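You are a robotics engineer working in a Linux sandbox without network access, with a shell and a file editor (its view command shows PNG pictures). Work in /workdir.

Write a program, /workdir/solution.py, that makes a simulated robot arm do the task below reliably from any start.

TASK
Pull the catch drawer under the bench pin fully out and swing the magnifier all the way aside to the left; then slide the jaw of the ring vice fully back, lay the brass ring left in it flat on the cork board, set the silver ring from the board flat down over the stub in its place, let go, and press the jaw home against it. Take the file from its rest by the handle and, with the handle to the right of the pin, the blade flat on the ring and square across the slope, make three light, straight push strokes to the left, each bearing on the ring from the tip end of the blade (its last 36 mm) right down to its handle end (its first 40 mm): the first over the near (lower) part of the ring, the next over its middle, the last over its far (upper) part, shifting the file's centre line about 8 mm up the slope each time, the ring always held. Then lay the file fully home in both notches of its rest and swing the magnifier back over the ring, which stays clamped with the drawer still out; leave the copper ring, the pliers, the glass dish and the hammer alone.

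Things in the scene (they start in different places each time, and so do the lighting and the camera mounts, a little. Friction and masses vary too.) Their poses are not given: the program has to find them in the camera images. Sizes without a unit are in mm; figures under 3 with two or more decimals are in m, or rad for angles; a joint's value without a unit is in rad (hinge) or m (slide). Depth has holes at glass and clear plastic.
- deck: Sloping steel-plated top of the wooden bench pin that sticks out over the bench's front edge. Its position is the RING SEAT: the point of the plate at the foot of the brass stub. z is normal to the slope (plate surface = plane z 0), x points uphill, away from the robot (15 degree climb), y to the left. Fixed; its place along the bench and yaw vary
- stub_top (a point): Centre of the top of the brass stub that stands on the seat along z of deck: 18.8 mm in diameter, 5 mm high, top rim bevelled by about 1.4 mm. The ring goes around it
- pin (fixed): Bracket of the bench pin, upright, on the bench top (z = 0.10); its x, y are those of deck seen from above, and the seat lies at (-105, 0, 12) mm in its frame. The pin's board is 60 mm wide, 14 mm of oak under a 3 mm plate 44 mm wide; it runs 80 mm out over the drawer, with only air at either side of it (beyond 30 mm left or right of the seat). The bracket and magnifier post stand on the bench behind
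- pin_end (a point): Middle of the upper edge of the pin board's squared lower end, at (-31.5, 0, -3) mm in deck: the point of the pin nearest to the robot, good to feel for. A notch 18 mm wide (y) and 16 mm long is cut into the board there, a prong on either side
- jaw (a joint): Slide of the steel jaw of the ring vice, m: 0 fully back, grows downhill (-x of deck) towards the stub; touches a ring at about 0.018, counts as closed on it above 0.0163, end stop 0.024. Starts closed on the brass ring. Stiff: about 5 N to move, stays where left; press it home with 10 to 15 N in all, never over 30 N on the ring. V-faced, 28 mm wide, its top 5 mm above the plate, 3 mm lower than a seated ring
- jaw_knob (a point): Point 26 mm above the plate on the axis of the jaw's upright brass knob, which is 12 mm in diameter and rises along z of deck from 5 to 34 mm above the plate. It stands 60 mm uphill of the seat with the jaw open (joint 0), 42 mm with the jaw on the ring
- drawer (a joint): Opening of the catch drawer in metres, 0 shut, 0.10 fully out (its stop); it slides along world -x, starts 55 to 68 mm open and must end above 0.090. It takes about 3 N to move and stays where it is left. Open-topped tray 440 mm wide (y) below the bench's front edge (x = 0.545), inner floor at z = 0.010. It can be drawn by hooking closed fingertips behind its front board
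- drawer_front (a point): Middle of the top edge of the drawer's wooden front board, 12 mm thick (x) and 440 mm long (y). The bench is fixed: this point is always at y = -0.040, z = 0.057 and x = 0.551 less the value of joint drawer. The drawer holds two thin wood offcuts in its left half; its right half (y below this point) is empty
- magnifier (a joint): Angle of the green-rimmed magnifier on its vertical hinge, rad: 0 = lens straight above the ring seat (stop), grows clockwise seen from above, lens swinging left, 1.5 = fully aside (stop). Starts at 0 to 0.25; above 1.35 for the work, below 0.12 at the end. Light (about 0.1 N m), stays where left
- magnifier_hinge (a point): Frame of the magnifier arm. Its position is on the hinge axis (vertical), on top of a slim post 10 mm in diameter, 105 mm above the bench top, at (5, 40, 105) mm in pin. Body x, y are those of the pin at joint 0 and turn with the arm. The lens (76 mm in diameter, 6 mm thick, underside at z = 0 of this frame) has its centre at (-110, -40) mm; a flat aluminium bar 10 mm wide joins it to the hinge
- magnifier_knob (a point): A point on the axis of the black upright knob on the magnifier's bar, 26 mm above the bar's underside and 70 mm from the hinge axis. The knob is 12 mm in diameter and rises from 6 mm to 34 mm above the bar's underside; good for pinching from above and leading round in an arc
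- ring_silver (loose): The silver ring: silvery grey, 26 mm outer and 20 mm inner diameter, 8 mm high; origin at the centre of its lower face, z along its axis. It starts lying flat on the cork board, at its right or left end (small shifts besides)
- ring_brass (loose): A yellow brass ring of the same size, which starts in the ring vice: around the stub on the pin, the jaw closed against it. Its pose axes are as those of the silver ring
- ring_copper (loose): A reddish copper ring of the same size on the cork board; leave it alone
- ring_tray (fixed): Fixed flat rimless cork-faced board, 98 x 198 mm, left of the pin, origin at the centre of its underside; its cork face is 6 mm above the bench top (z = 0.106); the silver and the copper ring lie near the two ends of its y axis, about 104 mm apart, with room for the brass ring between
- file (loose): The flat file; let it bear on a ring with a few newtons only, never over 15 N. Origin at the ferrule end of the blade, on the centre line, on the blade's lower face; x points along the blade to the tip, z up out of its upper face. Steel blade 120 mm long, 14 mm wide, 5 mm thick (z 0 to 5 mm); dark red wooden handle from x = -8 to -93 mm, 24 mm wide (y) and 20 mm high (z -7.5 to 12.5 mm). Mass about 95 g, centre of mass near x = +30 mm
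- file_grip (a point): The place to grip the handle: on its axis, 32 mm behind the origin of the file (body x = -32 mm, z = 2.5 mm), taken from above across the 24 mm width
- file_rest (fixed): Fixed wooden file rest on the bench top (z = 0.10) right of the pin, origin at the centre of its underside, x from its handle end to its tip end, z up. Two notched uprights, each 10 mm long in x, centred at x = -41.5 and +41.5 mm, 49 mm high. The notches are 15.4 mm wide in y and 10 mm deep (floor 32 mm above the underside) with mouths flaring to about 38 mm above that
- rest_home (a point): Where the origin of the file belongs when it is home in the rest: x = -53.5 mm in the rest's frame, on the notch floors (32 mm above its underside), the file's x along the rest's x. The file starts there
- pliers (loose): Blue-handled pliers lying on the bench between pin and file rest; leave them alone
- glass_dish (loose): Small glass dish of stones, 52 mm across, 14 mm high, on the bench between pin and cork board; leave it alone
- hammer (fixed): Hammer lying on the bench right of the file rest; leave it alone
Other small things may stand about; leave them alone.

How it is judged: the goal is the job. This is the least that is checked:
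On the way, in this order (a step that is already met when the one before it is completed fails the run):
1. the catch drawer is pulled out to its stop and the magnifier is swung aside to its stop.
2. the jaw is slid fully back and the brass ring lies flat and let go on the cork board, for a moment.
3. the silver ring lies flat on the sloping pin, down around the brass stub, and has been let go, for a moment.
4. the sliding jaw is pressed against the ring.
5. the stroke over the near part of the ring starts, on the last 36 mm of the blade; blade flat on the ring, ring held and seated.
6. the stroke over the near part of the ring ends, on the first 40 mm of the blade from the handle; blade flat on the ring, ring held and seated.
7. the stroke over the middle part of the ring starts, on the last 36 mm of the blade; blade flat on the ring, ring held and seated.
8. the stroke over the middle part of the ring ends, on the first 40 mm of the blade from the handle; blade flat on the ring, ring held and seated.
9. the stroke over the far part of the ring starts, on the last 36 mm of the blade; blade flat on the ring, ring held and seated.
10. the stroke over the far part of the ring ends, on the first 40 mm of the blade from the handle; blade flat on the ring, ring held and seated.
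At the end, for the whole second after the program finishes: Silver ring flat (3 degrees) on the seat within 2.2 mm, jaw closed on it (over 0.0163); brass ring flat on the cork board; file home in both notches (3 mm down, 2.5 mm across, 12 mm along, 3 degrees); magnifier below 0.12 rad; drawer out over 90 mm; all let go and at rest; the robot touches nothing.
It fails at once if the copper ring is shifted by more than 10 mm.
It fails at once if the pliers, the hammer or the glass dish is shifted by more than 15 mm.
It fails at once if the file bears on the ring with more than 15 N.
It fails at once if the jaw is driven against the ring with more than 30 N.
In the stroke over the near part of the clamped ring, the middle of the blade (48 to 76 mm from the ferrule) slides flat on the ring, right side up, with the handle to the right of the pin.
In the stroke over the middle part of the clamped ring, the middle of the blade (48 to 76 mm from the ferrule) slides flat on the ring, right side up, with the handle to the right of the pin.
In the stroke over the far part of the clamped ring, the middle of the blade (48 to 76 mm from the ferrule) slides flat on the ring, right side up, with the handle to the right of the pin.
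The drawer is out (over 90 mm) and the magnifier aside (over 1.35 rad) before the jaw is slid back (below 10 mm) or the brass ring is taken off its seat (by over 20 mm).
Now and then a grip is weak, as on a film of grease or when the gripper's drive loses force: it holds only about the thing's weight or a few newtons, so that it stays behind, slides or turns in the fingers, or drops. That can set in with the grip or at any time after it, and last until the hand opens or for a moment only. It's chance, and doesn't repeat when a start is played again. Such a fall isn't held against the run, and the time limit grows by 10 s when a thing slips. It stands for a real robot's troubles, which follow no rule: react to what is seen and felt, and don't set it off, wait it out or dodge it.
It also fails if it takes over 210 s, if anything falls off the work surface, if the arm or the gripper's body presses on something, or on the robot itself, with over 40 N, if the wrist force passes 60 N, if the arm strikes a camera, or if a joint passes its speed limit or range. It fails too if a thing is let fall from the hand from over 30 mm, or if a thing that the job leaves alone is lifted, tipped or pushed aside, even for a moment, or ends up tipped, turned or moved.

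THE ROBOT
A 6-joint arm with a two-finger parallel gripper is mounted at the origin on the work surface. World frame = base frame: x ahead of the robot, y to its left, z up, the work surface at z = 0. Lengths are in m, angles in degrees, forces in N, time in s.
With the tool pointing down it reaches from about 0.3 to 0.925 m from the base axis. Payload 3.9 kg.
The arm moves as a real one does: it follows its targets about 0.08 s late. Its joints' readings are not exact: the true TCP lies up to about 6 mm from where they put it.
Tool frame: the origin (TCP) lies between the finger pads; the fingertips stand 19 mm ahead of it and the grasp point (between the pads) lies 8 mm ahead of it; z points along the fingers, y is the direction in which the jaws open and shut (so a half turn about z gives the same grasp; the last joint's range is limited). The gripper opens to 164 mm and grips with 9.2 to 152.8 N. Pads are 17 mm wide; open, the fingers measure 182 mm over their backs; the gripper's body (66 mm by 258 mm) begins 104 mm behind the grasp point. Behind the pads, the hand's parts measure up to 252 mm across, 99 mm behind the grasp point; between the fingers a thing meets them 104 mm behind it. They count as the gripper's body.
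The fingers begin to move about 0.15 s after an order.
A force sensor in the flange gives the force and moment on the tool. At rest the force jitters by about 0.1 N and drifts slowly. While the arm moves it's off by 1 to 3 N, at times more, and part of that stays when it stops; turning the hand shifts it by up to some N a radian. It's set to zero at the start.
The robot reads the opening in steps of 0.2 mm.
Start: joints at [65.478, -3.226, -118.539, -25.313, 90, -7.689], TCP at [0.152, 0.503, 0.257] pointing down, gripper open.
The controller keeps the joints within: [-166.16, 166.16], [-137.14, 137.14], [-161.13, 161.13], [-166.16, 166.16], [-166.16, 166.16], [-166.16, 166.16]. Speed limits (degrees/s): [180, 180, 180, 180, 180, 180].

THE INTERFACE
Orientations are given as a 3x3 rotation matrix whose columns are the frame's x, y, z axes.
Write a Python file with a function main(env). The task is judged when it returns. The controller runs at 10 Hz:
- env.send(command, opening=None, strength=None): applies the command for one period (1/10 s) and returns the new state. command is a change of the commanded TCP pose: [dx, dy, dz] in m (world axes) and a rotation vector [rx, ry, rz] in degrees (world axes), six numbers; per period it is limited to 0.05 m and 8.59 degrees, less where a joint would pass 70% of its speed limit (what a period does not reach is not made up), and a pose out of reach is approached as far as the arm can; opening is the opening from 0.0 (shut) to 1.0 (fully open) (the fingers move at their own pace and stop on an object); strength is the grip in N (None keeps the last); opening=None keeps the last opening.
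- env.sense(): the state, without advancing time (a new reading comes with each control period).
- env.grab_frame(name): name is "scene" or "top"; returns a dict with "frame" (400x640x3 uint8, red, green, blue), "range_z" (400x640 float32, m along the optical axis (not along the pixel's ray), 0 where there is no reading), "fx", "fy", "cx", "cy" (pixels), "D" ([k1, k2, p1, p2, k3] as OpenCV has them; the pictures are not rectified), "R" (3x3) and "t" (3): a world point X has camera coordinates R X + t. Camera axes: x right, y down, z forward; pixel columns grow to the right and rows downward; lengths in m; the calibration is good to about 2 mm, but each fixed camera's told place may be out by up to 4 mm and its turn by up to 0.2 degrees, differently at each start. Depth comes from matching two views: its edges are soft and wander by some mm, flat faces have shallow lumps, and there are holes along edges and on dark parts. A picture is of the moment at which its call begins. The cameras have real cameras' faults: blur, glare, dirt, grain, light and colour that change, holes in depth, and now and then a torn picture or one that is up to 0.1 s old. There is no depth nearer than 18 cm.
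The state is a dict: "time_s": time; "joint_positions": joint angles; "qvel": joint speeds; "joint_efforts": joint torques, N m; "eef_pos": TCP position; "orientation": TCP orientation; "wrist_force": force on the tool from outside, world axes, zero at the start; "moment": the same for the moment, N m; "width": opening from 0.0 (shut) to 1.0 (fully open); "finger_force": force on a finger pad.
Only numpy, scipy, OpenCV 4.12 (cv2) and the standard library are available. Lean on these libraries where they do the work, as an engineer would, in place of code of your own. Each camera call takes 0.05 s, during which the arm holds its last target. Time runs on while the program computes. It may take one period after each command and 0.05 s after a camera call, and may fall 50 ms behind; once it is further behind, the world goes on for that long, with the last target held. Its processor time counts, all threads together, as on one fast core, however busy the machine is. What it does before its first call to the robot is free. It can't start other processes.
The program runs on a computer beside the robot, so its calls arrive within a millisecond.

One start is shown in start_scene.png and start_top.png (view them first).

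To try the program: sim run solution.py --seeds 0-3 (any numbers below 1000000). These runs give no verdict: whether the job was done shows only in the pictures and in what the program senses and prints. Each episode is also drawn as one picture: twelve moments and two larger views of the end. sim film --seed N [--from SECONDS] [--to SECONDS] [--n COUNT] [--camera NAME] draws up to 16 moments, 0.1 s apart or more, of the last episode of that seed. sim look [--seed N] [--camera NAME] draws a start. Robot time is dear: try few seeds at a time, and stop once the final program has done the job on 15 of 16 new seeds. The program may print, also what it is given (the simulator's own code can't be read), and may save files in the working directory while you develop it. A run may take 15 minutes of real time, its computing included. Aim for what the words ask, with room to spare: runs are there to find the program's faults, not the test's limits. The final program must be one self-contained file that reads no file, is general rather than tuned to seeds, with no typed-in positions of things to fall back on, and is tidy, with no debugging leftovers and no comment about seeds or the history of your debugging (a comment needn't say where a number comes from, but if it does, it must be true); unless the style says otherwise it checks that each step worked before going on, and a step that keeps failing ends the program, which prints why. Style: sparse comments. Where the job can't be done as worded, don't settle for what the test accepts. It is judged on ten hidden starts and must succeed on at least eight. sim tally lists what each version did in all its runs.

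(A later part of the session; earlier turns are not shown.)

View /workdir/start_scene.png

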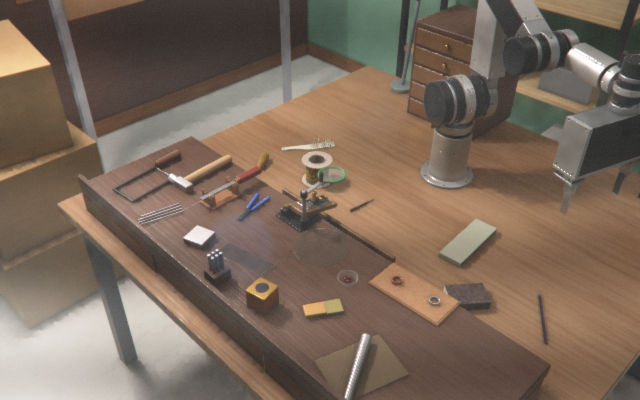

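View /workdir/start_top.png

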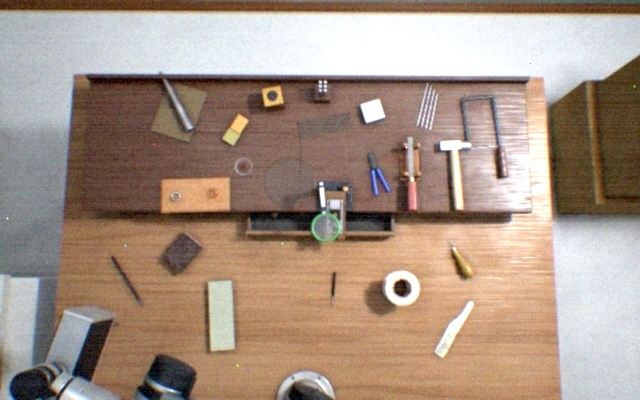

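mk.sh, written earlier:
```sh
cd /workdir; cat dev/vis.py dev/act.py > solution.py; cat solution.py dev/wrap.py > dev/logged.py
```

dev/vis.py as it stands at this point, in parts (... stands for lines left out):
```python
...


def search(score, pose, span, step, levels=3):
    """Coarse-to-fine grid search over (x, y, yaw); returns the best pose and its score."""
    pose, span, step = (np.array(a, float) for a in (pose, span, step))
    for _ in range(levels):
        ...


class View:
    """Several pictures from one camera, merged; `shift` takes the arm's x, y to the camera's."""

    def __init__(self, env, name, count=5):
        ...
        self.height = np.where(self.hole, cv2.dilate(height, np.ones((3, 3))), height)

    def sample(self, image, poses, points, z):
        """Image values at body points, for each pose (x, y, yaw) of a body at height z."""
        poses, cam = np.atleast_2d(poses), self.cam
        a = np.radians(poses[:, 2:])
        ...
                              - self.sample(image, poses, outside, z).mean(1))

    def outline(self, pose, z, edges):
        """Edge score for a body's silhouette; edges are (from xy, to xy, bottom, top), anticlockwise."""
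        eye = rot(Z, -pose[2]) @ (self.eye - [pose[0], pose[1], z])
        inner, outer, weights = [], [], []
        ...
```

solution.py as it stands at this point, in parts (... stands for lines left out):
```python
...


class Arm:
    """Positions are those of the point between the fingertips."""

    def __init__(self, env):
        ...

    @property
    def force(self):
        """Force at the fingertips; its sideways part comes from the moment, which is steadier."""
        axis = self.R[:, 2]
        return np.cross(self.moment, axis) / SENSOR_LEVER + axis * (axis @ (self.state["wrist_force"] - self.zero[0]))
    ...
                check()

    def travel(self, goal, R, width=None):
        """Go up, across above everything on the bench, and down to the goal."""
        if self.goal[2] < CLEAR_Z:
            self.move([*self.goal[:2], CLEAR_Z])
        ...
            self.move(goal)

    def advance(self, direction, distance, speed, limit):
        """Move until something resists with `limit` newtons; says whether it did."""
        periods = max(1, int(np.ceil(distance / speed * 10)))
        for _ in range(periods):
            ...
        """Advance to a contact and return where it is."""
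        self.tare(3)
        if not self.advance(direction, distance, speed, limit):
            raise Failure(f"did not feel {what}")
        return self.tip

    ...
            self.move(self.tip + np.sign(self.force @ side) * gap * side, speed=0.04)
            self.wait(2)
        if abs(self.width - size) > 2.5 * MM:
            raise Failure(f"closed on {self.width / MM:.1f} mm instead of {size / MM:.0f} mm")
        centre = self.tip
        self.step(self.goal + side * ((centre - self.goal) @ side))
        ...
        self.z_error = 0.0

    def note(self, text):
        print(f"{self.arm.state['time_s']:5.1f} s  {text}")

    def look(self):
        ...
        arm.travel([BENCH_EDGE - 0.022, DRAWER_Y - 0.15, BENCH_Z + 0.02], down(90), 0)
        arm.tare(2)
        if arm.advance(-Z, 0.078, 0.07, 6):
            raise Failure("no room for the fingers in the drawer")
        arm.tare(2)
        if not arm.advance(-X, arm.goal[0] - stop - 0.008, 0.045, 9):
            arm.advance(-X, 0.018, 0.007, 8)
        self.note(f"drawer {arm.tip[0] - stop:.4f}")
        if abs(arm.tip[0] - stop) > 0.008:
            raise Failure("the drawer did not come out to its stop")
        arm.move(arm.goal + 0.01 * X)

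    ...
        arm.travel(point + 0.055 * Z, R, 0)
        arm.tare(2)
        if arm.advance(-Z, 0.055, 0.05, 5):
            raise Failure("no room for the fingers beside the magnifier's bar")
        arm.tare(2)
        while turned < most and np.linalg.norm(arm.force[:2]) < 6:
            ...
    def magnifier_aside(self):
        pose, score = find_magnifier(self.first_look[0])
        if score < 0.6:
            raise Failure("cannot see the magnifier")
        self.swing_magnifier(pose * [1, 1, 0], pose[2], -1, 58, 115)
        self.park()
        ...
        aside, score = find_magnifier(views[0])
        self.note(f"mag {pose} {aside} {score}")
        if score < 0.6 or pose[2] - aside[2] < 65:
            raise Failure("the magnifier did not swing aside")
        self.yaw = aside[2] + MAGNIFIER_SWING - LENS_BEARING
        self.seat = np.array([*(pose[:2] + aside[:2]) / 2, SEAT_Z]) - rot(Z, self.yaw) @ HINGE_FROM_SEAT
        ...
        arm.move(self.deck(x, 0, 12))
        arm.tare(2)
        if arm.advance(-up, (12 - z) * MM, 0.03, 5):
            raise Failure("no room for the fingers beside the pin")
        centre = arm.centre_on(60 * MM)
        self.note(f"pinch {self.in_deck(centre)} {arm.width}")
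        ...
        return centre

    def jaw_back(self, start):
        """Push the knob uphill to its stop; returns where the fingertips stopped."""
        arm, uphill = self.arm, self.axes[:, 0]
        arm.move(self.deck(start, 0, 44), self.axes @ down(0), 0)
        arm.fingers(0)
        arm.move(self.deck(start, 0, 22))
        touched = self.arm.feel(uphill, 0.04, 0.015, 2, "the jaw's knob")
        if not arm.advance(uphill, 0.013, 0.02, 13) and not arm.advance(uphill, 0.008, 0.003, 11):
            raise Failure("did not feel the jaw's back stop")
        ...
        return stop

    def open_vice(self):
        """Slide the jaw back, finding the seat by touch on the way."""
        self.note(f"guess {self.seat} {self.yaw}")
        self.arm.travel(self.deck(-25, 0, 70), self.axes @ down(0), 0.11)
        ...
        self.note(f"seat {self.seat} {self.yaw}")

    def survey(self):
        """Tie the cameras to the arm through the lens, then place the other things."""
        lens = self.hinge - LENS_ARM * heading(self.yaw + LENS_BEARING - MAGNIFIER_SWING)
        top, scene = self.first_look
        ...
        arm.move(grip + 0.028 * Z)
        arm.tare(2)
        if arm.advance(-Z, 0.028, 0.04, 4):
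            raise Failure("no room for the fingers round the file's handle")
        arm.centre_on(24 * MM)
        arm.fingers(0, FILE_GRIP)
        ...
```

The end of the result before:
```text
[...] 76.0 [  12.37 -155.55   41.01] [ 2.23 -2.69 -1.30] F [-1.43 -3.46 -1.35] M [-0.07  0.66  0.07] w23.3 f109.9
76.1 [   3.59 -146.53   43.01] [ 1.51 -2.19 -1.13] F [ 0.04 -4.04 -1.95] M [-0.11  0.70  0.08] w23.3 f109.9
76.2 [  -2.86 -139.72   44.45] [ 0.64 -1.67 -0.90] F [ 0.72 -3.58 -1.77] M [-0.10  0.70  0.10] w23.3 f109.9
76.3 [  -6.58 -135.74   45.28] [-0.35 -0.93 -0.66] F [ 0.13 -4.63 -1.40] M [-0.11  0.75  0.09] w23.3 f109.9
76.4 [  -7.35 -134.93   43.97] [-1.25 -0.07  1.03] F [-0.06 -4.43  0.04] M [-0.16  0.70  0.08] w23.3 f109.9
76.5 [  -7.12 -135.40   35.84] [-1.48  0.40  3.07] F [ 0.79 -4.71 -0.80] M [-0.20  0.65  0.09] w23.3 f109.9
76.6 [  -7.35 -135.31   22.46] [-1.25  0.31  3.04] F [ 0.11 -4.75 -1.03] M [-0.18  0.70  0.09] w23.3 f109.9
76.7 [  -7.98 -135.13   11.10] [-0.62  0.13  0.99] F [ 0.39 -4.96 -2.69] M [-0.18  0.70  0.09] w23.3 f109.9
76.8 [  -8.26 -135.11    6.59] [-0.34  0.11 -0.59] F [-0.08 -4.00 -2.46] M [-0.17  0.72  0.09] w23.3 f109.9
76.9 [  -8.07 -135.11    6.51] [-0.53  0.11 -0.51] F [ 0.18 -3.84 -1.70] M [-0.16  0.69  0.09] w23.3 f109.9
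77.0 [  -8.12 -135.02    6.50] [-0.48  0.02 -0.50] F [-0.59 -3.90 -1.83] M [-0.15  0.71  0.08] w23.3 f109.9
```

```bash
cd /workdir/dev; cat > vis.py <<'E'
"""Jeweller's bench: swap the ring in the vice, file it three times and tidy up.

The cameras place things roughly; the bench pin is then located by touch, and the
magnifier's lens ties both cameras to the arm. Lengths are in m, angles in degrees;
model points and deck coordinates are in mm.
"""
from functools import cached_property

import cv2
import numpy as np
from scipy.spatial.transform import Rotation

cv2.setNumThreads(1)

MM = 1e-3
X, Y, Z = np.eye(3)
FLAT = X + Y

BENCH_Z, BENCH_EDGE, CORK_Z = 0.100, 0.545, 0.106
DRAWER_Y, DRAWER_FLOOR, DRAWER_OUT_INNER_X = -0.040, 0.010, 0.457
SLOPE, SEAT_Z = 15, 0.112
HINGE_FROM_SEAT = np.array([0.110, 0.040, 0])
LENS_Z, LENS_ARM = 0.208, 0.117
LENS_BEARING, MAGNIFIER_SWING = np.degrees(np.arctan2(40, 110)), np.degrees(1.5)
RING, HANDLE, FILE_Z = 26 * MM, 24 * MM, 0.132


class Failure(Exception):
    pass


class Slip(Failure):
    pass


def rot(axis, degrees):
    return Rotation.from_rotvec(np.asarray(axis) * degrees, degrees=True).as_matrix()


def heading(degrees):
    return np.array([np.cos(np.radians(degrees)), np.sin(np.radians(degrees)), 0.0])


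# ---------------------------------------------------------------- vision

def circle(radius, z=0, n=24):
    a = np.arange(n) * 2 * np.pi / n
    return np.c_[radius * np.cos(a), radius * np.sin(a), np.full(n, z)] * MM


def line(a, b, n):
    return np.linspace(a, b, n) * MM


def difference(log_colours):
    """Size of a change of log colour, with hue weighted above brightness."""
    hue = log_colours - log_colours.mean(-1, keepdims=True)
    return ((log_colours ** 2).sum(-1) + 8 * (hue ** 2).sum(-1)) ** 0.25


def search(score, pose, span, step, levels=3):
    """Coarse-to-fine grid search over (x, y, yaw); returns the best pose and its score."""
    pose, span, step = (np.array(a, float) for a in (pose, span, step))
    for _ in range(levels):
        counts = np.round(span / step).astype(int)
        axes = [p + s * np.arange(-n, n + 1) for p, s, n in zip(pose, step, counts)]
        poses = np.stack(np.meshgrid(*axes), -1).reshape(-1, 3)
        scores = np.concatenate([score(poses[i:i + 8000]) for i in range(0, len(poses), 8000)])
        pose = poses[scores.argmax()]
        span, step = np.minimum(span, step), step / 2.5
    return pose, float(scores.max())


class View:
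    """Several pictures from one camera, merged; `shift` takes the arm's x, y to the camera's."""

    def __init__(self, env, name, shift, count=5):
        frames = [env.grab_frame(name) for _ in range(count)]
        self.cam = cam = frames[0]
        self.eye = -cam["R"].T @ cam["t"]
        self.shift = shift
        stack = np.array([f["frame"] for f in frames])
        self.rgb = (stack.sum(0, dtype=np.float32) - stack.max(0) - stack.min(0)) / (count - 2)
        self.log = np.log(self.rgb + 8)
        depths = np.array([f["range_z"] for f in frames])
        hits = (depths > 0).sum(0)
        self.hole = hits <= count // 2
        v, u = np.indices(self.hole.shape)
        rays = np.dstack([(u - cam["cx"]) / cam["fx"], (v - cam["cy"]) / cam["fy"], np.ones(u.shape)]) @ cam["R"]
        self.cloud = self.eye + rays * (depths.sum(0) / np.maximum(hits, 1))[..., None]
        height = np.where(self.hole, 0, self.cloud[..., 2]).astype(np.float32)
        self.height = np.where(self.hole, cv2.dilate(height, np.ones((3, 3))), height)

    @property
    def points(self):
        return self.cloud - self.shift

    @cached_property
    def detail(self):
        return self.log - cv2.blur(self.log, (21, 21))

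    def sample(self, image, poses, points, z):
        """Image values at body points, for each pose (x, y, yaw) of a body at height z."""
        poses, cam = np.atleast_2d(poses), self.cam
        a = np.radians(poses[:, 2])
        basis = np.float32(np.c_[poses[:, :2] + self.shift[:2], np.cos(a), np.sin(a), np.ones_like(a)])
        px, py, pz = points.T
        one = np.ones_like(px)
        u, v, w = (basis @ np.float32([r[0] * one, r[1] * one, r[0] * px + r[1] * py, r[1] * px - r[0] * py,
                                       r[2] * (pz + z) + t]) for r, t in zip(cam["R"], cam["t"]))
        u, v = u / w, v / w
        k = 1 + np.float32(cam["D"][0]) * (u * u + v * v)
        return cv2.remap(image, np.float32(cam["fx"] * u * k + cam["cx"]), np.float32(cam["fy"] * v * k + cam["cy"]),
                         cv2.INTER_LINEAR, borderMode=cv2.BORDER_REPLICATE)

    def contrast(self, image, inside, outside, z):
        return lambda poses: (self.sample(image, poses, inside, z).mean(1)
                              - self.sample(image, poses, outside, z).mean(1))

    def outline(self, pose, z, edges):
        """Edge score for a body's silhouette; edges are (from xy, to xy, bottom, top), anticlockwise."""
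        eye = rot(Z, -pose[2]) @ (self.eye - [pose[0], pose[1], z])
        inner, outer, weights = [], [], []
        for a, b, bottom, top in edges:
            length = np.hypot(b[0] - a[0], b[1] - a[1])
            normal = np.array([b[1] - a[1], a[0] - b[0], 0]) / length
            level = bottom if normal @ eye > 0 else top
            points = line((*a, level), (*b, level), 8)
            inner.append(points - 2 * MM * normal)
            outer.append(points + 2 * MM * normal)
            weights.append(np.sqrt(length))
        inner, outer, weights = np.vstack(inner), np.vstack(outer), np.array(weights) / sum(weights)

        def score(poses):
            step = self.sample(self.log, poses, inner, z) - self.sample(self.log, poses, outer, z)
            return difference(step.reshape(len(step), -1, 8, 3).mean(2)) @ weights
        return score


def find_magnifier(top):
    """Hinge x, y and the bearing from the lens to the hinge."""
    tall = ((top.height > 0.17) & (top.height < 0.26) | top.hole).astype(np.float32)
    lens = -LENS_ARM * X
    inside = np.vstack([circle(34, n=12) + lens, line((-70, 0, 0), (4, 0, 0), 10)])
    outside = np.vstack([circle(50, n=12)[1:] + lens, circle(19, n=1),
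                         line((-60, 13, 0), (-15, 13, 0), 5), line((-60, -13, 0), (-15, -13, 0), 5)])
    score = top.contrast(cv2.GaussianBlur(tall, None, 1.2), inside, outside, LENS_Z)
    pose, best = search(score, (BENCH_EDGE + 0.06, DRAWER_Y, -25), (0.05, 0.18, 65), (0.006, 0.006, 5))
    if best < 0.55:
        raise Failure("cannot see the magnifier")
    return pose


def find_lens(view, guess):
    r, g, b = cv2.split(view.rgb)
    score = view.contrast(g - (r + b) / 2, circle(36.7, n=48), np.vstack([circle(29), circle(45)]), LENS_Z)
    return search(score, guess * FLAT, (0.03, 0.03, 0), (0.002, 0.002, 1))


def find_board(top, scene, pin_y):
    inside = np.vstack([line((x, -85, 0), (x, 85, 0), 8) for x in (-25, 5, 35)])
    outside = np.vstack([line((63, -85, 0), (63, 85, 0), 8)] + [line((-20, y, 0), (35, y, 0), 5) for y in (-113, 113)])
    colour = scene.contrast(cv2.blur(scene.log[..., 1] - scene.log[..., 2], (5, 5)), inside, outside, CORK_Z)
    step = top.contrast(cv2.blur(np.clip(top.height, 0.09, 0.112), (5, 5)), inside, outside, CORK_Z)
    pose, best = search(lambda p: colour(p) + 50 * step(p), (BENCH_EDGE + 0.09, pin_y + 0.35, 0),
                        (0.06, 0.18, 8), (0.006, 0.006, 4), 1)
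    if best < 0.2:
        raise Failure("cannot see the cork board")
    edges = [((49, -90), (49, 90), -3, 0), ((40, 99), (-30, 99), -3, 0), ((-30, -99), (40, -99), -3, 0)]
    return search(scene.outline(pose, CORK_Z, edges), pose, (0.012, 0.012, 7), (0.002, 0.002, 1.4))[0]


def find_ring(view, guess, span, z):
    """Centre, contrast and redness (against the ground) of a ring lying flat near the guess."""
    guess = guess * FLAT
    ground = np.median(view.sample(view.log, guess, np.vstack([circle(r) for r in (12, 20, 28)]), z)[0], 0)
    wall = np.vstack([circle(11.5, h, 16) for h in (1, 4, 7)])
    score = view.contrast(difference(view.log - ground), wall, np.vstack([circle(20, 4), circle(1, 4, 6)]), z)
    pose, best = search(score, guess, (span, span, 0), (0.002, 0.002, 1))
    red, _, blue = view.sample(view.log, pose, wall, z)[0].mean(0) - ground
    return pose, best, red - blue


def find_stray_ring(views, earlier, others):
    """Foot of the most ring-like thing that has appeared since the earlier views."""
    found = []
    for view, before in zip(views, earlier):
        new = difference(view.detail - before.detail) * (difference(view.detail) > difference(before.detail))
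        new = cv2.GaussianBlur(new ** 2, None, 2.5)
        points = before.points
        x, y, z = np.moveaxis(points, 2, 0)
        allowed = (x > 0.25) & (x < 0.8) & (abs(y) < 0.6) & (z > -0.02) & (z < CORK_Z + 0.012)
        for other in others:
            allowed &= np.hypot(x - other[0], y - other[1]) > 0.024
        peaks = np.argwhere((new == cv2.dilate(new, np.ones((11, 11)))) & allowed)
        for v, u in sorted(peaks, key=lambda p: -new[tuple(p)])[:3]:
            near = np.s_[max(v - 3, 0):v + 4, max(u - 3, 0):u + 4]
            spot = np.median(points[near].reshape(-1, 3), 0)
            level = min((0, DRAWER_FLOOR, BENCH_Z, CORK_Z), key=lambda h: abs(h - spot[2]))
            level = level if abs(level - spot[2]) < 0.006 else spot[2]
            pose, contrast, _ = find_ring(view, spot, 0.014, level)
            if contrast > 0.15:
                found.append((contrast * new[v, u], pose + level * Z))
    if not found:
        raise Failure("cannot see the dropped ring")
    return max(found, key=lambda f: f[0])[1]


FILE_EDGES = [((-88, -12), (-14, -12), -6, 11), ((-14, 12), (-88, 12), -6, 11), ((-93, 8), (-93, -8), -6, 11),
              ((22, -7), (85, -7), 0, 5), ((85, 7), (22, 7), 0, 5), ((120, -5), (120, 5), 0, 5),
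              ((103, -7), (118, -7), 0, 5), ((118, 7), (103, 7), 0, 5), ((-8, -11), (-8, 11), -6, 11)]


def find_file_in_rest(top, pin_y):
    inside = np.vstack([line((-88, 0, 12), (115, 0, 5), 14)] + [line((x, -17, 12), (x, 17, 12), 4) for x in (12, 95)])
    outside = np.vstack([line((-88, y, 5), (-15, y, 5), 4) for y in (-21, 21)]
                        + [line((35, y, 5), (72, y, 5), 3) for y in (-17, 17)]
                        + [line((-102, 0, 8), (130, 0, 5), 2)] * 2)
    height = cv2.GaussianBlur(np.clip(top.height, BENCH_Z, 0.15), None, 0.8)
    pose, best = search(top.contrast(height, inside, outside, FILE_Z), (BENCH_EDGE + 0.11, pin_y - 0.33, 0),
                        (0.06, 0.17, 18), (0.006, 0.005, 3))
    if best < 0.02:
        raise Failure("cannot see the file")
    return pose


def refine_file(view, pose, z, span=(0.008, 0.006, 3)):
    return search(view.outline(pose, z, FILE_EDGES), pose, span, (0.002, 0.0015, 1))


def find_stray_file(top, before, home):
    """Pose (x, y, yaw), height of the grip point and downward pitch of the file, wherever it lies."""
    local = (before.points - home * FLAT) @ rot(Z, home[2])
    in_rest = (abs(local[..., 0] - 0.013) < 0.115) & (abs(local[..., 1]) < np.where(local[..., 0] < 0, 0.022, 0.014))
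    rise = np.clip(top.height - np.where(in_rest, BENCH_Z, before.height), 0, 0.02) * ~(top.hole | before.hole)
    rise = cv2.GaussianBlur(np.float32(rise), None, 0.8)
    inside = np.vstack([line((-86, y, 0), (-14, y, 0), 5) for y in (-6, 6)] + [line((10, 0, 0), (112, 0, 0), 8)])
    outside = np.vstack([line((-86, y, 0), (-14, y, 0), 3) for y in (-22, 22)] + [line((-104, -6, 0), (-104, 6, 0), 2)]
                        + [line((20, y, 0), (110, y, 0), 3) for y in (-14, 14)])
    z = BENCH_Z
    pose, best = search(top.contrast(rise, inside, outside, z), (BENCH_EDGE, home[1] / 2, 0),
                        (0.22, 0.33, 180), (0.008, 0.008, 8), 2)
    if best < 0.006:
        raise Failure("cannot see the dropped file")
    rear, front = (top.sample(top.height, pose, circle(3, n=6) + x * MM * X, z).mean() for x in (-76, -26))
    pitch = np.degrees(np.arctan2(rear - front, 0.05))
    level = front - 0.0125
    eye = top.eye - top.shift
    pose[:2] = eye[:2] + (pose[:2] - eye[:2]) * (eye[2] - front) / (eye[2] - z)
    if abs(pitch) < 10:
        pose, pitch = refine_file(top, pose, level, (0.01, 0.01, 5))[0], 0
    return pose, level + 2.5 * MM, pitch


def free_yaw(top, tips, yaws, width, rise):
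    """The yaw at which the open hand, fingertips at `tips`, best clears what the top camera sees."""
    points = top.points[(top.cloud[..., 2] < 0.25) & ~top.hole] - tips
    points = points[np.hypot(points[:, 0], points[:, 1]) < 0.16]

    def obstacles(yaw):
        x, y, z = (points @ rot(Z, yaw)).T
        body = (abs(x) < 0.038) & (abs(y) < 0.134) & (z > 0.107)
        fingers = (abs(x) < 0.011) & (abs(abs(y) - width / 2 - 0.005) < 0.006) & (z > rise)
        return body.sum() + fingers.sum()

    yaw = min(yaws, key=obstacles)
    if obstacles(yaw) > 10:
        raise Failure("the dropped thing lies where the hand cannot reach it")
    return yaw
E
cat > act.py <<'E'


# ---------------------------------------------------------------- arm

TIP, FULL_OPENING, SENSOR_LEVER, FINGER_THICKNESS = 0.019, 0.164, 0.28, 0.009
LIGHT_GRIP = 9.2
CLEAR_Z = 0.265


def down(yaw):
    return rot(Z, yaw) @ np.diag([1.0, -1.0, -1.0])


class Arm:
    """Positions are those of the point between the fingertips."""

    def __init__(self, env):
        self.env = env
        self.state = env.sense()
        self.R = self.state["orientation"]
        self.goal = self.tip
        self.zero = np.array([self.state["wrist_force"], self.state["moment"]])
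        self.held = None
        self.slipped = self.stop_on_slip = False

    @property
    def tip(self):
        return self.state["eef_pos"] + TIP * self.state["orientation"][:, 2]

    @property
    def width(self):
        return self.state["width"] * FULL_OPENING

    @property
    def force(self):
        """Force at the fingertips; its sideways part comes from the moment, which is steadier."""
        axis = self.R[:, 2]
        force, moment = self.state["wrist_force"] - self.zero[0], self.state["moment"] - self.zero[1]
        return np.cross(moment, axis) / SENSOR_LEVER + axis * (axis @ force)

    def tare(self, periods=3):
        readings = []
        for _ in range(periods):
            self.step()
            readings.append((self.state["wrist_force"], self.state["moment"]))
        self.zero = np.mean(readings[-2:], 0)

    def step(self, goal=None, R=None, width=None, strength=None):
        goal = self.goal if goal is None else np.array(goal, float)
        R = self.R if R is None else R
        shift = goal - self.goal - TIP * (R[:, 2] - self.R[:, 2])
        turn = Rotation.from_matrix(R @ self.R.T).as_rotvec(degrees=True)
        self.state = self.env.send(np.r_[shift, turn], None if width is None else width / FULL_OPENING, strength)
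        self.goal, self.R = goal, R
        if self.held:
            size, grip = self.held
            if self.width < size - 5 * MM:
                self.held = None
                raise Slip("it fell from the fingers")
            self.slipped |= self.state["finger_force"] < 0.7 * grip
            if self.slipped and self.stop_on_slip:
                self.stop_on_slip = False
                raise Slip("the grip weakened")

    def wait(self, periods):
        for _ in range(periods):
            self.step()

    def move(self, goal, R=None, width=None, speed=0.4, accel=1.5):
        start, R0, goal = self.goal, self.R, np.array(goal, float)
        turn = Rotation.from_matrix((R0 if R is None else R) @ R0.T).as_rotvec(degrees=True)
        distance, angle = np.linalg.norm(goal - start), np.linalg.norm(turn)
        sweep = np.degrees(np.arctan2(goal[1], goal[0]) - np.arctan2(start[1], start[0]))
        seconds = max(1.5 * distance / speed, np.sqrt(6 * distance / accel), np.sqrt(angle / 60),
                      1.5 * angle / 80, 1.5 * abs(turn[2] - sweep) / 100, 0.1)
        for t in np.linspace(0, 1, int(np.ceil(seconds * 10)) + 1)[1:]:
            t = t * t * (3 - 2 * t)
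            self.step(start + t * (goal - start), rot(turn, t) @ R0, width)

    def travel(self, goal, R, width=None, clear=CLEAR_Z, **pace):
        """Go up, across above everything on the bench, and down to the goal."""
        if self.goal[2] < clear:
            self.move([*self.goal[:2], clear], **pace)
        self.move([goal[0], goal[1], max(goal[2], clear)], R, width, **pace)
        if goal[2] < clear:
            self.move(goal, **pace)

    def advance(self, direction, distance, speed, limit):
        """Move until something resists with `limit` newtons; says whether it did."""
        periods = max(1, int(np.ceil(distance / speed * 10)))
        for _ in range(periods):
            self.step(self.goal + direction * distance / periods)
            if -self.force @ direction > limit:
                return True
        return False

    def enter(self, distance, speed, where):
        self.tare(2)
        if self.advance(self.R[:, 2], distance, speed, 5):
            self.step(self.tip - 2 * MM * self.R[:, 2])
            raise Failure(f"no room for the fingers {where}")

    def feel(self, direction, distance, speed, what, limit=2.5):
        """Advance to a contact, ease off and return where it was."""
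        self.tare()
        if not self.advance(direction, distance, speed, limit):
            raise Failure(f"did not feel {what}")
        contact = self.tip
        self.step(contact - 0.2 * MM * direction)
        return contact

    def lower(self, distance, speed, limit=4.0):
        """Lower a held thing along the tool, giving way sideways, until it is borne."""
        axis, start, borne = self.R[:, 2], self.goal, 0
        self.tare()
        for _ in range(int(distance / speed * 10) + 15):
            left = distance - (self.goal - start) @ axis
            bearing = -self.force @ axis
            sideways = self.force + bearing * axis
            size = max(np.linalg.norm(sideways), 1e-6)
            give = sideways / size * np.clip(0.12 * (size - 0.4), 0, 0.5) * MM
            borne = borne + 1 if bearing > limit else 0
            if left < 1e-5 or borne > 3:
                break
            self.step(self.goal + give + (0 if borne else min(left, speed / 10)) * axis)
        self.step()

    def fingers(self, width, strength=None):
        self.held = None
        self.step(width=width, strength=strength)
        self.wait(2)
        for _ in range(20):
            before = self.width
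            self.step()
            if abs(self.width - before) < 0.3 * MM:
                return

    def grip(self, size, strength, stop_on_slip=False):
        self.fingers(size - 10 * MM, strength)
        if abs(self.width - size) > 3 * MM:
            raise Slip(f"closed on {self.width / MM:.1f} mm instead of {size / MM:.0f} mm")
        self.held, self.slipped, self.stop_on_slip = (size, strength), False, stop_on_slip

    def centre_on(self, size):
        """Close lightly on a fixed thing, shifting sideways until both fingers bear on it."""
        side = self.R[:, 1]
        self.tare(2)
        self.fingers(size - 10 * MM, LIGHT_GRIP)
        for _ in range(4):
            gap = (self.width - size) / 2
            if gap < 0.2 * MM or abs(self.force @ side) < 1:
                break
            self.move(self.tip + np.sign(self.force @ side) * gap * side, speed=0.04)
            self.wait(2)
        if abs(self.width - size) > 2.5 * MM:
            raise Failure(f"closed on {self.width / MM:.1f} mm instead of {size / MM:.0f} mm")
        centre = self.tip
        self.step(self.goal + side * ((centre - self.goal) @ side))
        return centre


# ---------------------------------------------------------------- the job

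RING_TIPS, RING_GRIP = 1.5, 30  # fingertips above the ring's foot, mm; grip, N
RING_X = -0.6                   # the jaw pushes the ring this far off the stub's axis
KNOB_REACH = 13.7               # middle of the closed fingers to the axis of the knob they push
FILE_GRIP_X, FILE_TIPS, FILE_GRIP = -32, -8, 110
STROKE_FROM, STROKE_TO, FILE_BALANCE, FILING_FORCE = 103, 24, 30, 4.0
GENTLY = dict(speed=0.22, accel=0.7)


class Job:
    def __init__(self, env):
        self.env, self.arm = env, Arm(env)
        self.parking = self.arm.goal, self.arm.R
        self.shifts = np.zeros((2, 3))
        self.knob_closed = self.rest = None
        self.brass_on_seat = self.silver_on_cork = self.file_in_rest = True
        self.strokes_left = [-8, 0, 8]

    def note(self, text):
        print(f"{self.arm.state['time_s']:5.1f} s  {text}")

    def look(self):
        return View(self.env, "top", self.shifts[0]), self.glance()

    def glance(self):
        return View(self.env, "scene", self.shifts[1])

    def park(self):
        self.arm.travel(*self.parking, speed=0.5)
        self.arm.wait(2)

    @property
    def axes(self):
        return rot(Z, self.yaw) @ rot(Y, -SLOPE)

    def deck(self, x, y, z):
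        return self.seat + self.axes @ np.array([x, y, z]) * MM

    def in_deck(self, point):
        return self.axes.T @ (point - self.seat) / MM

    @property
    def hinge(self):
        return self.seat + rot(Z, self.yaw) @ HINGE_FROM_SEAT

    def over_deck(self, x, width):
        """Bring the hand, square to the slope, above the pin and clear of the jaw's knob."""
        arm, R = self.arm, self.axes @ down(0)
        if np.linalg.norm(arm.goal - self.seat) > 0.12:
            arm.travel(self.deck(-25, 0, 70), R, width)
        elif self.in_deck(arm.goal)[2] < 43:
            arm.move(self.deck(*self.in_deck(arm.goal)[:2], 44))
        arm.move(self.deck(x, 0, 44), R, width)
        if abs(arm.width - width) > 2 * MM:
            arm.fingers(width)

    # ------------------------------------------------------------ drawer and magnifier

    def open_drawer(self):
        arm = self.arm
        stop = DRAWER_OUT_INNER_X + FINGER_THICKNESS + MM
        arm.travel([BENCH_EDGE - 0.022, DRAWER_Y - 0.15, BENCH_Z + 0.02], down(90), 0)
        arm.enter(0.078, 0.07, "in the drawer")
        arm.tare(2)
        stopped = arm.advance(-X, arm.goal[0] - stop - 0.008, 0.045, 9) or arm.advance(-X, 0.018, 0.007, 8)
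        short = arm.tip[0] - stop
        arm.move(arm.goal + 0.01 * X)
        if not stopped or abs(short) > 0.008:
            raise Failure("the drawer did not come out to its stop")

    def swing_magnifier(self, hinge, bearing, sense, least, most):
        """Push the bar round with closed fingers to its stop, which is `least` to `most` degrees away."""
        arm = self.arm

        def beside(turned):
            angle = bearing + sense * turned
            point = hinge * FLAT - 0.045 * heading(angle) + sense * -0.014 * heading(angle - 90)
            return point + (LENS_Z - 0.012) * Z, down(angle)

        turned = -22.0
        point, R = beside(turned)
        arm.travel(point + 0.055 * Z, R, 0)
        arm.enter(0.055, 0.05, "beside the magnifier's bar")
        arm.tare(2)
        while turned < most and np.linalg.norm(arm.force[:2]) < 6:
            turned += np.clip((least - turned) / 2, 0.8, 4.5)
            arm.step(*beside(turned))
        arm.step(*beside(turned - 3))
        arm.move(*beside(turned - 8))
        return turned

    def magnifier_aside(self):
        start = find_magnifier(self.reference[0])
        left = start[2] - (LENS_BEARING - MAGNIFIER_SWING)
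        self.swing_magnifier(start, start[2], -1, left - 25, left + 32)
        self.park()
        self.reference = self.look()
        aside = find_magnifier(self.reference[0])
        if self.first_bearing is None:
            self.first_bearing = start[2]
        if self.first_bearing - aside[2] < 66:
            raise Failure("the magnifier did not swing aside")
        self.yaw = aside[2] + MAGNIFIER_SWING - LENS_BEARING
        self.seat = (start + aside) / 2 * FLAT + SEAT_Z * Z - rot(Z, self.yaw) @ HINGE_FROM_SEAT
        self.lens_guess = aside - LENS_ARM * heading(aside[2])

    def magnifier_back(self):
        turned = self.swing_magnifier(self.hinge, self.yaw + LENS_BEARING - MAGNIFIER_SWING, 1, 79, 98)
        if abs(turned - MAGNIFIER_SWING) > 5:
            raise Failure("the magnifier did not swing back to its stop")
        self.arm.move([*self.arm.goal[:2], CLEAR_Z + 0.02])

    # ------------------------------------------------------------ the vice

    def pinch_pin(self, x, z, width):
        arm = self.arm
        self.over_deck(x, width)
        arm.move(self.deck(x, 0, 12))
        arm.enter((12 - z) * MM, 0.03, "beside the pin")
        centre = arm.centre_on(60 * MM)
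        arm.fingers(70 * MM)
        return centre

    def jaw_back(self):
        """Push the knob uphill to its stop; returns where the fingertips stopped."""
        arm, uphill = self.arm, self.axes[:, 0]
        self.over_deck(10, 0)
        arm.move(self.deck(10, 0, 22))
        touched = arm.feel(uphill, 0.055, 0.015, "the jaw's knob", 2)
        if self.knob_closed is None:
            self.knob_closed = touched
        stopped = arm.advance(uphill, 0.015 - (touched - self.knob_closed) @ uphill, 0.012, 12) or \
            arm.advance(uphill, 0.008, 0.004, 11)
        stop = arm.tip
        arm.move(arm.goal - 0.004 * uphill)
        if not stopped or (stop - self.knob_closed) @ uphill < 0.0145:
            raise Failure("the jaw did not slide fully back")
        return stop

    def open_vice(self):
        """Slide the jaw back, finding the seat by touch on the way."""
        near = self.pinch_pin(-8, -14, 0.11)
        self.seat = self.deck(0, self.in_deck(near)[1], 0)
        stop = self.jaw_back()

        def place_seat():
            along = (self.in_deck(stop)[0] + KNOB_REACH - 60) * MM / np.cos(np.radians(SLOPE))
            self.seat = self.deck(0, self.in_deck(near)[1], 0) + along * heading(self.yaw)

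        place_seat()
        far = self.pinch_pin(42, -11, 0.08)
        self.yaw = np.degrees(np.arctan2(far[1] - near[1], far[0] - near[0]))
        place_seat()
        self.over_deck(RING_X, 36 * MM)
        self.arm.move(self.deck(RING_X, 0, 7))
        plate = self.arm.feel(-self.axes[:, 2], 0.015, 0.004, "the plate")
        self.seat = self.deck(0, 0, self.in_deck(plate)[2])
        self.z_error = self.seat[2] - SEAT_Z
        self.cork = CORK_Z + self.z_error

    def close_vice(self):
        arm, downhill = self.arm, -self.axes[:, 0]
        self.over_deck(64 + KNOB_REACH, 0)
        arm.move(self.deck(64 + KNOB_REACH, 0, 22))
        arm.tare(2)
        pressed = arm.advance(downhill, 0.021, 0.018, 11) or arm.advance(downhill, 0.007, 0.002, 10)
        arm.wait(3)
        knob, force = self.in_deck(arm.tip)[0] - KNOB_REACH, -arm.force @ downhill
        arm.move(arm.goal - 0.004 * downhill)
        arm.move(arm.goal + 0.025 * self.axes[:, 2])
        if not pressed or not 38.5 < knob < 43:
            raise Failure("the jaw did not close on the ring")
        self.note(f"jaw pressed home with {force:.1f} N")

    def survey(self):
        """Tie the cameras to the arm through the lens, then place the other things."""
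        lens = self.hinge - LENS_ARM * heading(self.yaw + LENS_BEARING - MAGNIFIER_SWING)
        top, scene = self.reference
        self.shifts[:] = 0
        (in_top, top_green), (in_scene, scene_green) = (find_lens(view, self.lens_guess) for view in (top, scene))
        if scene_green < 8:
            raise Failure("cannot see the magnifier's rim")
        self.shifts[:] = (np.array([in_top if top_green > 8 else self.lens_guess, in_scene]) - lens) * FLAT

        board = find_board(top, scene, self.seat[1])
        rings = [find_ring(scene, board + side * 0.052 * heading(board[2] + 90), 0.022, CORK_Z) for side in (1, -1)]
        silver, copper = sorted(rings, key=lambda ring: ring[2])
        if silver[1] < 0.2 or abs(np.linalg.norm(silver[0] - copper[0]) - 0.104) > 0.03:
            raise Failure("cannot see the rings on the cork board")
        self.silver, self.copper = silver[0], copper[0]
        self.brass = (self.silver + self.copper) / 2

        rough = find_file_in_rest(top, self.seat[1])
        in_top, (self.home_seen, self.home_score) = refine_file(top, rough, FILE_Z)[0], refine_file(scene, rough, FILE_Z)
        self.home = 0.4 * in_top + 0.6 * self.home_seen
        self.file_offset = 0.0

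    # ------------------------------------------------------------ rings

    def on_cork(self, spot, height):
        return spot * FLAT + (self.cork + height * MM) * Z

    def ring_route(self):
        """Way from the pin to the cork board, round the front of the magnifier and the drawer."""
        front = DRAWER_OUT_INNER_X - 0.045
        return [[front, self.seat[1], 0.15], [front, self.brass[1], 0.15]]

    def lift_ring(self):
        """Grip the ring between the fingers and raise it; a weak grip is set down and taken again."""
        arm = self.arm
        start, up = arm.goal, -arm.R[:, 2]
        for _ in range(3):
            arm.grip(RING, RING_GRIP)
            while (arm.goal - start) @ up < 0.012 and not arm.slipped:
                arm.step(arm.goal + 1.5 * MM * up)
            if not arm.slipped:
                return
            self.note("weak grip on the ring, taking it again")
            arm.lower((arm.goal - start) @ up, 0.008)
            arm.fingers(38 * MM)
            arm.move(start)
        raise Failure("cannot get a firm grip on the ring")

    def lay_on_cork(self, spot):
        arm = self.arm
        arm.move(self.on_cork(spot, 22), down(-45), **GENTLY)
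        arm.move(self.on_cork(spot, 8 if arm.slipped else 5), **GENTLY)
        arm.tare()
        if arm.advance(-Z, arm.goal[2] - self.cork + (0 if arm.slipped else 0.003), 0.005, 2.5):
            arm.step(arm.tip)
        arm.fingers(44 * MM)
        arm.move(self.on_cork(spot, 45))
        arm.wait(2)
        seen, contrast, _ = find_ring(self.glance(), spot, 0.012, CORK_Z)
        self.note(f"laid {(seen - spot) / MM} {contrast}")
        if contrast < 0.2:
            raise Slip("the ring is not lying flat where it was put")
        return seen

    def ring_height(self):
        """Press lightly on whatever is round the stub and return the height of its top."""
        self.over_deck(0, 14 * MM)
        self.arm.move(self.deck(0, 0, 16))
        self.arm.tare()
        up = self.axes[:, 2]
        self.arm.advance(-up, 0.006, 0.01, 3) or self.arm.advance(-up, 0.004, 0.004, 3)
        height = self.in_deck(self.arm.tip)[2]
        self.arm.move(self.deck(0, 0, 18))
        self.note(f"height {height}")
        return height

    def settle_on_stub(self):
        """Say whether a ring lies flat round the stub, first centring one that is perched on it."""
        for _ in range(3):
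            height = self.ring_height()
            if height < 8.8:
                return height > 6.9
            self.note("ring perched on the stub, centring it")
            for yaw, width in ((0, 46), (90, 42)):
                self.arm.move(self.deck(0, 0, 40), self.axes @ down(yaw), width * MM)
                self.arm.move(self.deck(0, 0, 18))
                self.arm.enter(0.012, 0.015, "round the ring")
                self.arm.fingers(RING - 10 * MM, LIGHT_GRIP)
                self.arm.fingers(36 * MM)
                self.arm.move(self.deck(0, 0, 40))
        raise Failure("the ring will not go down over the stub")

    def fetch_stray_ring(self, spot, others):
        """Find a dropped ring and lay it on the cork board; returns where it then lies."""
        arm = self.arm
        self.park()
        views = self.look()
        foot = find_stray_ring(views, self.reference, others)
        self.note(f"stray {foot}")
        yaw = free_yaw(views[0], foot, (-45, 45, 0, 90, -22, 22, -68, 68), 46 * MM, 0.012)
        arm.travel(foot + 0.03 * Z, down(yaw), 46 * MM)
        arm.enter(0.018, 0.03, "round the dropped ring")
        floor = arm.feel(-Z, 0.022, 0.005, "the ground under the ring")
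        arm.move(floor + RING_TIPS * MM * Z)
        self.lift_ring()
        arm.travel(self.on_cork(spot, 40), down(-45), **GENTLY)
        return self.lay_on_cork(spot)

    def fell_on_seat(self):
        return np.linalg.norm(self.arm.goal - self.seat) < 0.06 and self.settle_on_stub()

    def move_brass(self):
        arm = self.arm
        if not self.brass_on_seat and not self.fell_on_seat():
            self.brass = self.fetch_stray_ring(self.brass, [self.silver, self.copper])
            return
        if self.in_deck(arm.goal)[2] > 9:
            self.over_deck(RING_X, 38 * MM)
            arm.move(self.deck(RING_X, 0, 10))
        arm.move(self.deck(RING_X, 0, RING_TIPS), speed=0.02)
        arm.wait(2)
        self.brass_on_seat = False
        self.lift_ring()
        first, second = self.ring_route()
        arm.move(first, down(0), **GENTLY)
        arm.move(second, down(-45), **GENTLY)
        self.brass = self.lay_on_cork(self.brass)

    def move_silver(self):
        arm = self.arm
        if not self.silver_on_cork:
            if self.fell_on_seat():
                return
            self.silver = self.fetch_stray_ring(self.silver, [self.brass, self.copper])
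        self.silver_on_cork = True
        if np.linalg.norm(arm.goal - self.on_cork(self.silver, 0)) > 0.12:
            arm.travel(self.on_cork(self.silver, 40), down(-45), 46 * MM)
        arm.move(self.on_cork(self.silver, 16), down(-45), 46 * MM)
        arm.enter(0.008, 0.03, "round the silver ring")
        self.cork = arm.feel(-Z, 0.014, 0.004, "the cork")[2]
        # Two pinches at right angles centre the ring in the hand.
        arm.move(self.on_cork(self.silver, RING_TIPS))
        arm.fingers(RING - 10 * MM, LIGHT_GRIP)
        arm.fingers(46 * MM)
        arm.move(arm.goal, down(45))
        self.silver_on_cork = False
        self.lift_ring()

        first, second = self.ring_route()
        route = [(second, down(0)), (first, down(0)), (self.deck(0, 0, 16), self.axes @ down(0))]
        for leg, (point, R) in enumerate(route):
            arm.move(point, R, **GENTLY)
            if arm.slipped:
                for point, R in route[:leg][::-1]:
                    arm.move(point, R, **GENTLY)
                self.silver = self.lay_on_cork(self.silver)
                self.silver_on_cork = True
                raise Slip("the grip weakened, so the ring went back on the cork")
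        arm.move(self.deck(0, 0, 9))
        arm.lower((9 - RING_TIPS) * MM, 0.004)
        self.note(f"inserted {self.in_deck(arm.tip)} {arm.force}")
        arm.fingers(36 * MM)
        if not self.settle_on_stub():
            raise Slip("the silver ring is not on the seat")

    # ------------------------------------------------------------ the file

    def file_seen_at(self, lift, along, reach=0.008):
        """How far along from home the scene camera sees the file, level and in line with its rest."""
        axes = rot(Z, self.home[2])
        guess = self.home_seen + along * axes[:, 0]
        pose, score = refine_file(self.glance(), guess, FILE_Z + lift, (reach, 0.006 + reach / 5, 4))
        along, across, _ = ((pose - self.home_seen) * FLAT) @ axes
        self.note(f"seen {along / MM:.1f} {across / MM:.1f} {pose[2] - self.home_seen[2]:.1f} {score / self.home_score:.2f}")
        in_line = abs(across) < (0.006 if lift else 0.0035) and abs(pose[2] - self.home_seen[2]) < 3
        return along if in_line and score > 0.7 * self.home_score else None

    def take_file(self):
        arm, along = self.arm, heading(self.home[2])
        point, R = self.rest or (self.home * FLAT + FILE_GRIP_X * MM * along
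                                 + (FILE_Z + self.z_error + FILE_TIPS * MM) * Z, down(self.home[2]))
        point = point + self.file_offset * along
        if np.linalg.norm(arm.goal - self.seat) < 0.12:
            arm.move(self.deck(20, -60, 70))
        if arm.goal[1] < self.seat[1]:
            arm.move(point + 0.06 * Z, R, 46 * MM)
        else:
            arm.travel(point + 0.06 * Z, R, 46 * MM)
        arm.move(point + 0.028 * Z)
        arm.enter(0.028, 0.04, "round the file's handle")
        arm.centre_on(HANDLE)
        self.rest = self.rest or (arm.goal, R)
        self.file_in_rest = False
        arm.grip(HANDLE, FILE_GRIP, stop_on_slip=True)
        arm.move(arm.goal + 0.035 * Z, speed=0.05)
        arm.wait(1)
        if self.file_seen_at(0.035, self.file_offset) is None:
            raise Slip("the blade did not come up with the handle")

    def filing_point(self, line_x, blade_x, lift):
        """Where the fingertips put the blade's point `blade_x` over the ring, `line_x` up the slope."""
        return self.deck(RING_X + line_x, FILE_GRIP_X - blade_x, 8 + FILE_TIPS + lift)

    def stroke(self, line_x):
        arm, up = self.arm, self.axes[:, 2]
        arm.move(self.filing_point(line_x, STROKE_FROM, 3), speed=0.15)
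        arm.tare(4)
        if not arm.advance(-up, 0.008, 0.003, 2):
            raise Slip("the blade is not level in the fingers")
        first = lift = self.in_deck(arm.goal)[2] - 8 - FILE_TIPS
        forces = []
        for blade_x in np.r_[[STROKE_FROM] * 4, np.linspace(STROKE_FROM, STROKE_TO, 45), [STROKE_TO] * 2]:
            forces.append(arm.force @ up)
            if forces[-1] > 9 or len(forces) > 4 and max(forces[-4:]) < 1.5 or not -2 < lift - first < 3:
                raise Slip("the file turned in the fingers")
            lift += np.clip(0.03 * (forces[-1] - FILING_FORCE), -0.15, 0.4)
            arm.step(self.filing_point(line_x, blade_x, lift))
        self.note(f"stroke {line_x:+d} mm up the slope, {min(forces[4:]):.1f} to {max(forces):.1f} N {first:.1f} {lift:.1f}")
        self.strokes_left.remove(line_x)
        arm.move(self.filing_point(line_x, STROKE_TO, 4))

    def regrip_on_ring(self):
        """Balance the file flat on the ring, open the fingers a little and take hold again."""
        arm = self.arm
        x, y, _ = self.in_deck(arm.goal)
        arm.stop_on_slip = False
        arm.step(strength=LIGHT_GRIP)
        arm.move(self.filing_point(x - RING_X, FILE_GRIP_X - y, 0), speed=0.02)
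        arm.move(self.filing_point(x - RING_X, FILE_BALANCE, 0), speed=0.04)
        arm.fingers(HANDLE + 6 * MM)
        arm.grip(HANDLE, LIGHT_GRIP)
        arm.grip(HANDLE, FILE_GRIP, stop_on_slip=True)
        arm.move(self.filing_point(x - RING_X, FILE_BALANCE, 4))

    def make_strokes(self):
        arm = self.arm
        arm.move(self.filing_point(self.strokes_left[0], STROKE_FROM, 45), self.axes @ down(90), **GENTLY)
        arm.tare()
        if arm.advance(-self.axes[:, 2], 0.042, 0.03, 3.5):
            raise Slip("the blade hangs low in the fingers")
        for tries_left in (2, 1, 0):
            try:
                if tries_left < 2:
                    self.regrip_on_ring()
                while self.strokes_left:
                    self.stroke(self.strokes_left[0])
                break
            except Slip as why:
                if not arm.held or not tries_left:
                    raise
                self.note(f"{why}, taking hold again on the ring")
        arm.move(self.filing_point(0, STROKE_FROM - 20, 45), speed=0.15)

    def drape_into_rest(self):
        """Lay a file that may hang tip down in the fingers into its rest, far notch first."""
        arm, (point, R), along = self.arm, self.rest, heading(self.home[2])
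        arm.stop_on_slip = False

        def arc(angle):
            return point + 0.127 * (1 - np.cos(np.radians(angle))) * along + 0.14 * np.sin(np.radians(angle)) * Z

        if np.linalg.norm((arm.goal - point) * FLAT) > 0.04:
            arm.travel(arc(100) + 0.03 * Z, R, clear=0.32, speed=0.15, accel=0.4)
            arm.step(strength=LIGHT_GRIP)
            arm.move(arc(100), speed=0.05)
            arm.tare()
            for angle in range(98, 8, -2):
                arm.step(arc(angle))
                if np.linalg.norm(arm.force) > 12:
                    raise Failure("the file jammed on its rest")
        arm.step(strength=LIGHT_GRIP)
        arm.move(point * FLAT + arm.goal[2] * Z, R, speed=0.05)
        arm.lower(arm.goal[2] - point[2], 0.015, 6)

    def fetch_stray_file(self):
        arm = self.arm
        self.park()
        top, _ = self.look()
        pose, height, pitch = find_stray_file(top, self.reference[0], self.home)
        self.note(f"stray file {pose} {height} {pitch}")
        if abs(pose[2]) > 135 or abs(pitch) > 35:
            raise Failure("the dropped file lies where the hand cannot take it")
        R = rot(Z, pose[2]) @ rot(Y, pitch) @ down(0)
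        tips = pose * FLAT + FILE_GRIP_X * MM * heading(pose[2]) + (height + self.z_error) * Z + 0.005 * R[:, 2]
        free_yaw(top, tips, [pose[2]], 44 * MM, 0.025)
        arm.travel(tips - 0.03 * R[:, 2], R, 44 * MM)
        arm.tare()
        if arm.advance(R[:, 2], 0.03, 0.015, 4):
            arm.move(arm.tip - 2 * MM * R[:, 2])
        arm.grip(HANDLE, LIGHT_GRIP)
        arm.grip(HANDLE, FILE_GRIP)
        under_pin = pose[1] + 0.12 * heading(pose[2])[1] - (self.seat[1] - 0.05)
        if height < BENCH_Z - 0.03 and under_pin > 0:
            arm.move([*arm.goal[:2], 0.062], **GENTLY)
            arm.move(arm.goal - under_pin * Y, **GENTLY)
        arm.move([*arm.goal[:2], 0.19], **GENTLY)
        arm.move(arm.goal + 0.045 * -X * (np.linalg.norm((arm.goal - self.rest[0]) * FLAT) < 0.045))
        self.drape_into_rest()

    def let_go_of_file(self):
        """Open the hand, rise, and see whether and where the file lies in its rest."""
        self.arm.fingers(44 * MM)
        self.arm.move([*self.arm.goal[:2], max(self.arm.goal[2], 0.21)])
        self.arm.wait(1)
        offset = self.file_seen_at(0, 0, 0.03)
        self.file_in_rest = offset is not None
        self.file_offset = offset or 0.0

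    def file_ring(self):
        arm = self.arm
        if not self.file_in_rest:
            if arm.held:
                self.drape_into_rest()
            self.let_go_of_file()
        if not self.file_in_rest:
            self.fetch_stray_file()
            self.let_go_of_file()
        if self.file_in_rest and (self.strokes_left or abs(self.file_offset) > 0.006):
            self.take_file()
            if self.strokes_left:
                self.make_strokes()
            point, R = self.rest
            arm.move(point + 0.035 * Z, R, **GENTLY)
            arm.move(point + 0.018 * Z)
            arm.lower(0.018, 0.01, 3)
            if arm.tip[2] - point[2] > 0.002:
                raise Slip("the file stopped short of the notch floors")
            self.let_go_of_file()
        if not self.file_in_rest or abs(self.file_offset) > 0.006:
            raise Slip("the file is not home in its rest")

    # ------------------------------------------------------------ sequence

    def attempt(self, step, tries=4):
        name = step.__name__.replace("_", " ")
        self.note(name)
        for tries_left in reversed(range(tries)):
            try:
                return step()
            except Failure as why:
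                if not tries_left:
                    raise Failure(f"{name} keeps failing: {why}") from None
                self.note(f"{why}; trying again")
                if not self.arm.held:
                    self.arm.fingers(self.arm.width + 10 * MM)
                    self.arm.move(self.arm.goal - 0.035 * self.arm.R[:, 2], speed=0.1)
                if step in (self.magnifier_aside, self.survey):
                    self.park()
                    self.reference = self.look()

    def run(self):
        self.reference, self.first_bearing = self.look(), None
        for step in (self.open_drawer, self.magnifier_aside, self.open_vice, self.survey, self.move_brass,
                     self.move_silver, self.close_vice, self.file_ring, self.magnifier_back):
            self.attempt(step)
        self.note("done")


def main(env):
    try:
        Job(env).run()
    except Failure as why:
        print("stopped:", why)
E
sed -i 's/ + sense \* -0.014 \* heading(angle - 90)/ + sense * 0.014 * heading(angle + 90)/' act.py
sh mk.sh; cd ..; sim run dev/logged.py --seeds 9-11 | grep -v drawn
```

```text
seed 9: ran (126.05 s)
  peaks (forces smoothed over 0.04 s; joint_speed as a share of its limit): {'wrist_N': 23.33, 'joint_speed': 0.55}
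  printed:
      0.0 s  open drawer
      8.9 s  magnifier aside
     20.6 s  open vice
     41.9 s  survey
     41.9 s  move brass
     42.7 s  weak grip on the ring, taking it again
     53.1 s  laid [ 4.48 -0.32  0.  ] 0.30944570899009705
     53.1 s  move silver
     68.5 s  inserted [0.2017 0.21   1.7136] [-3.1194  0.2794  3.3568]
     72.5 s  height 7.82967052429412
     72.5 s  close vice
     78.0 s  jaw pressed home with 10.9 N
     78.0 s  file ring
     83.2 s  seen 4.2 -1.7 0.8 0.95
     93.9 s  stroke -8 mm up the slope, 2.8 to 5.5 N -0.9 -0.5
    101.7 s  stroke +0 mm up the slope, 3.4 to 5.4 N -0.9 -0.5
    109.5 s  stroke +8 mm up the slope, 2.8 to 5.7 N -0.9 -0.5
    116.0 s  seen -0.3 0.0 -0.3 1.00
    116.0 s  magnifier back
    124.8 s  done
    dev/log_27818147.pkl
seed 10: ran (126.15 s)
  peaks (forces smoothed over 0.04 s; joint_speed as a share of its limit): {'wrist_N': 20.91, 'joint_speed': 0.56}
  printed:
      0.0 s  open drawer
      8.9 s  magnifier aside
     22.4 s  open vice
     43.6 s  survey
     43.6 s  move brass
     53.0 s  laid [7.28 0.8  0.  ] 0.5640907883644104
     53.0 s  move silver
     68.3 s  inserted [0.2041 0.1761 1.7664] [-3.0454  0.4121  3.7099]
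     72.2 s  height 7.851124631753875
     72.2 s  close vice
     77.8 s  jaw pressed home with 11.2 N
     77.8 s  file ring
     83.2 s  seen 0.7 -0.7 0.4 0.87
     93.8 s  stroke -8 mm up the slope, 2.8 to 5.4 N -1.1 -0.7
    101.6 s  stroke +0 mm up the slope, 2.8 to 5.4 N -0.9 -0.6
    109.5 s  stroke +8 mm up the slope, 3.3 to 5.6 N -1.1 -0.6
    115.9 s  seen 1.3 0.2 0.2 0.98
    115.9 s  magnifier back
    124.8 s  done
    dev/log_27813670.pkl
seed 11: ran (128.65 s)
  peaks (forces smoothed over 0.04 s; joint_speed as a share of its limit): {'wrist_N': 22.62, 'joint_speed': 0.56}
  printed:
      0.0 s  open drawer
      8.9 s  magnifier aside
     23.4 s  open vice
     45.4 s  survey
     45.4 s  move brass
     54.8 s  laid [5.2 2.  0. ] 0.4263979196548462
     54.8 s  move silver
     70.0 s  inserted [0.2087 0.1597 1.7661] [-3.3092  0.2588  4.3485]
     73.8 s  height 8.075014748096423
     73.8 s  close vice
     79.5 s  jaw pressed home with 11.1 N
     79.5 s  file ring
     84.8 s  seen 0.9 -0.8 1.9 0.88
     95.9 s  stroke -8 mm up the slope, 3.2 to 5.8 N -1.7 -1.0
    103.9 s  stroke +0 mm up the slope, 3.1 to 5.8 N -1.4 -0.9
    112.0 s  stroke +8 mm up the slope, 3.1 to 6.1 N -1.7 -1.0
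    118.6 s  seen -0.2 -0.8 1.2 0.92
    118.6 s  magnifier back
    127.3 s  done
    dev/log_27815480.pkl
3 run
```

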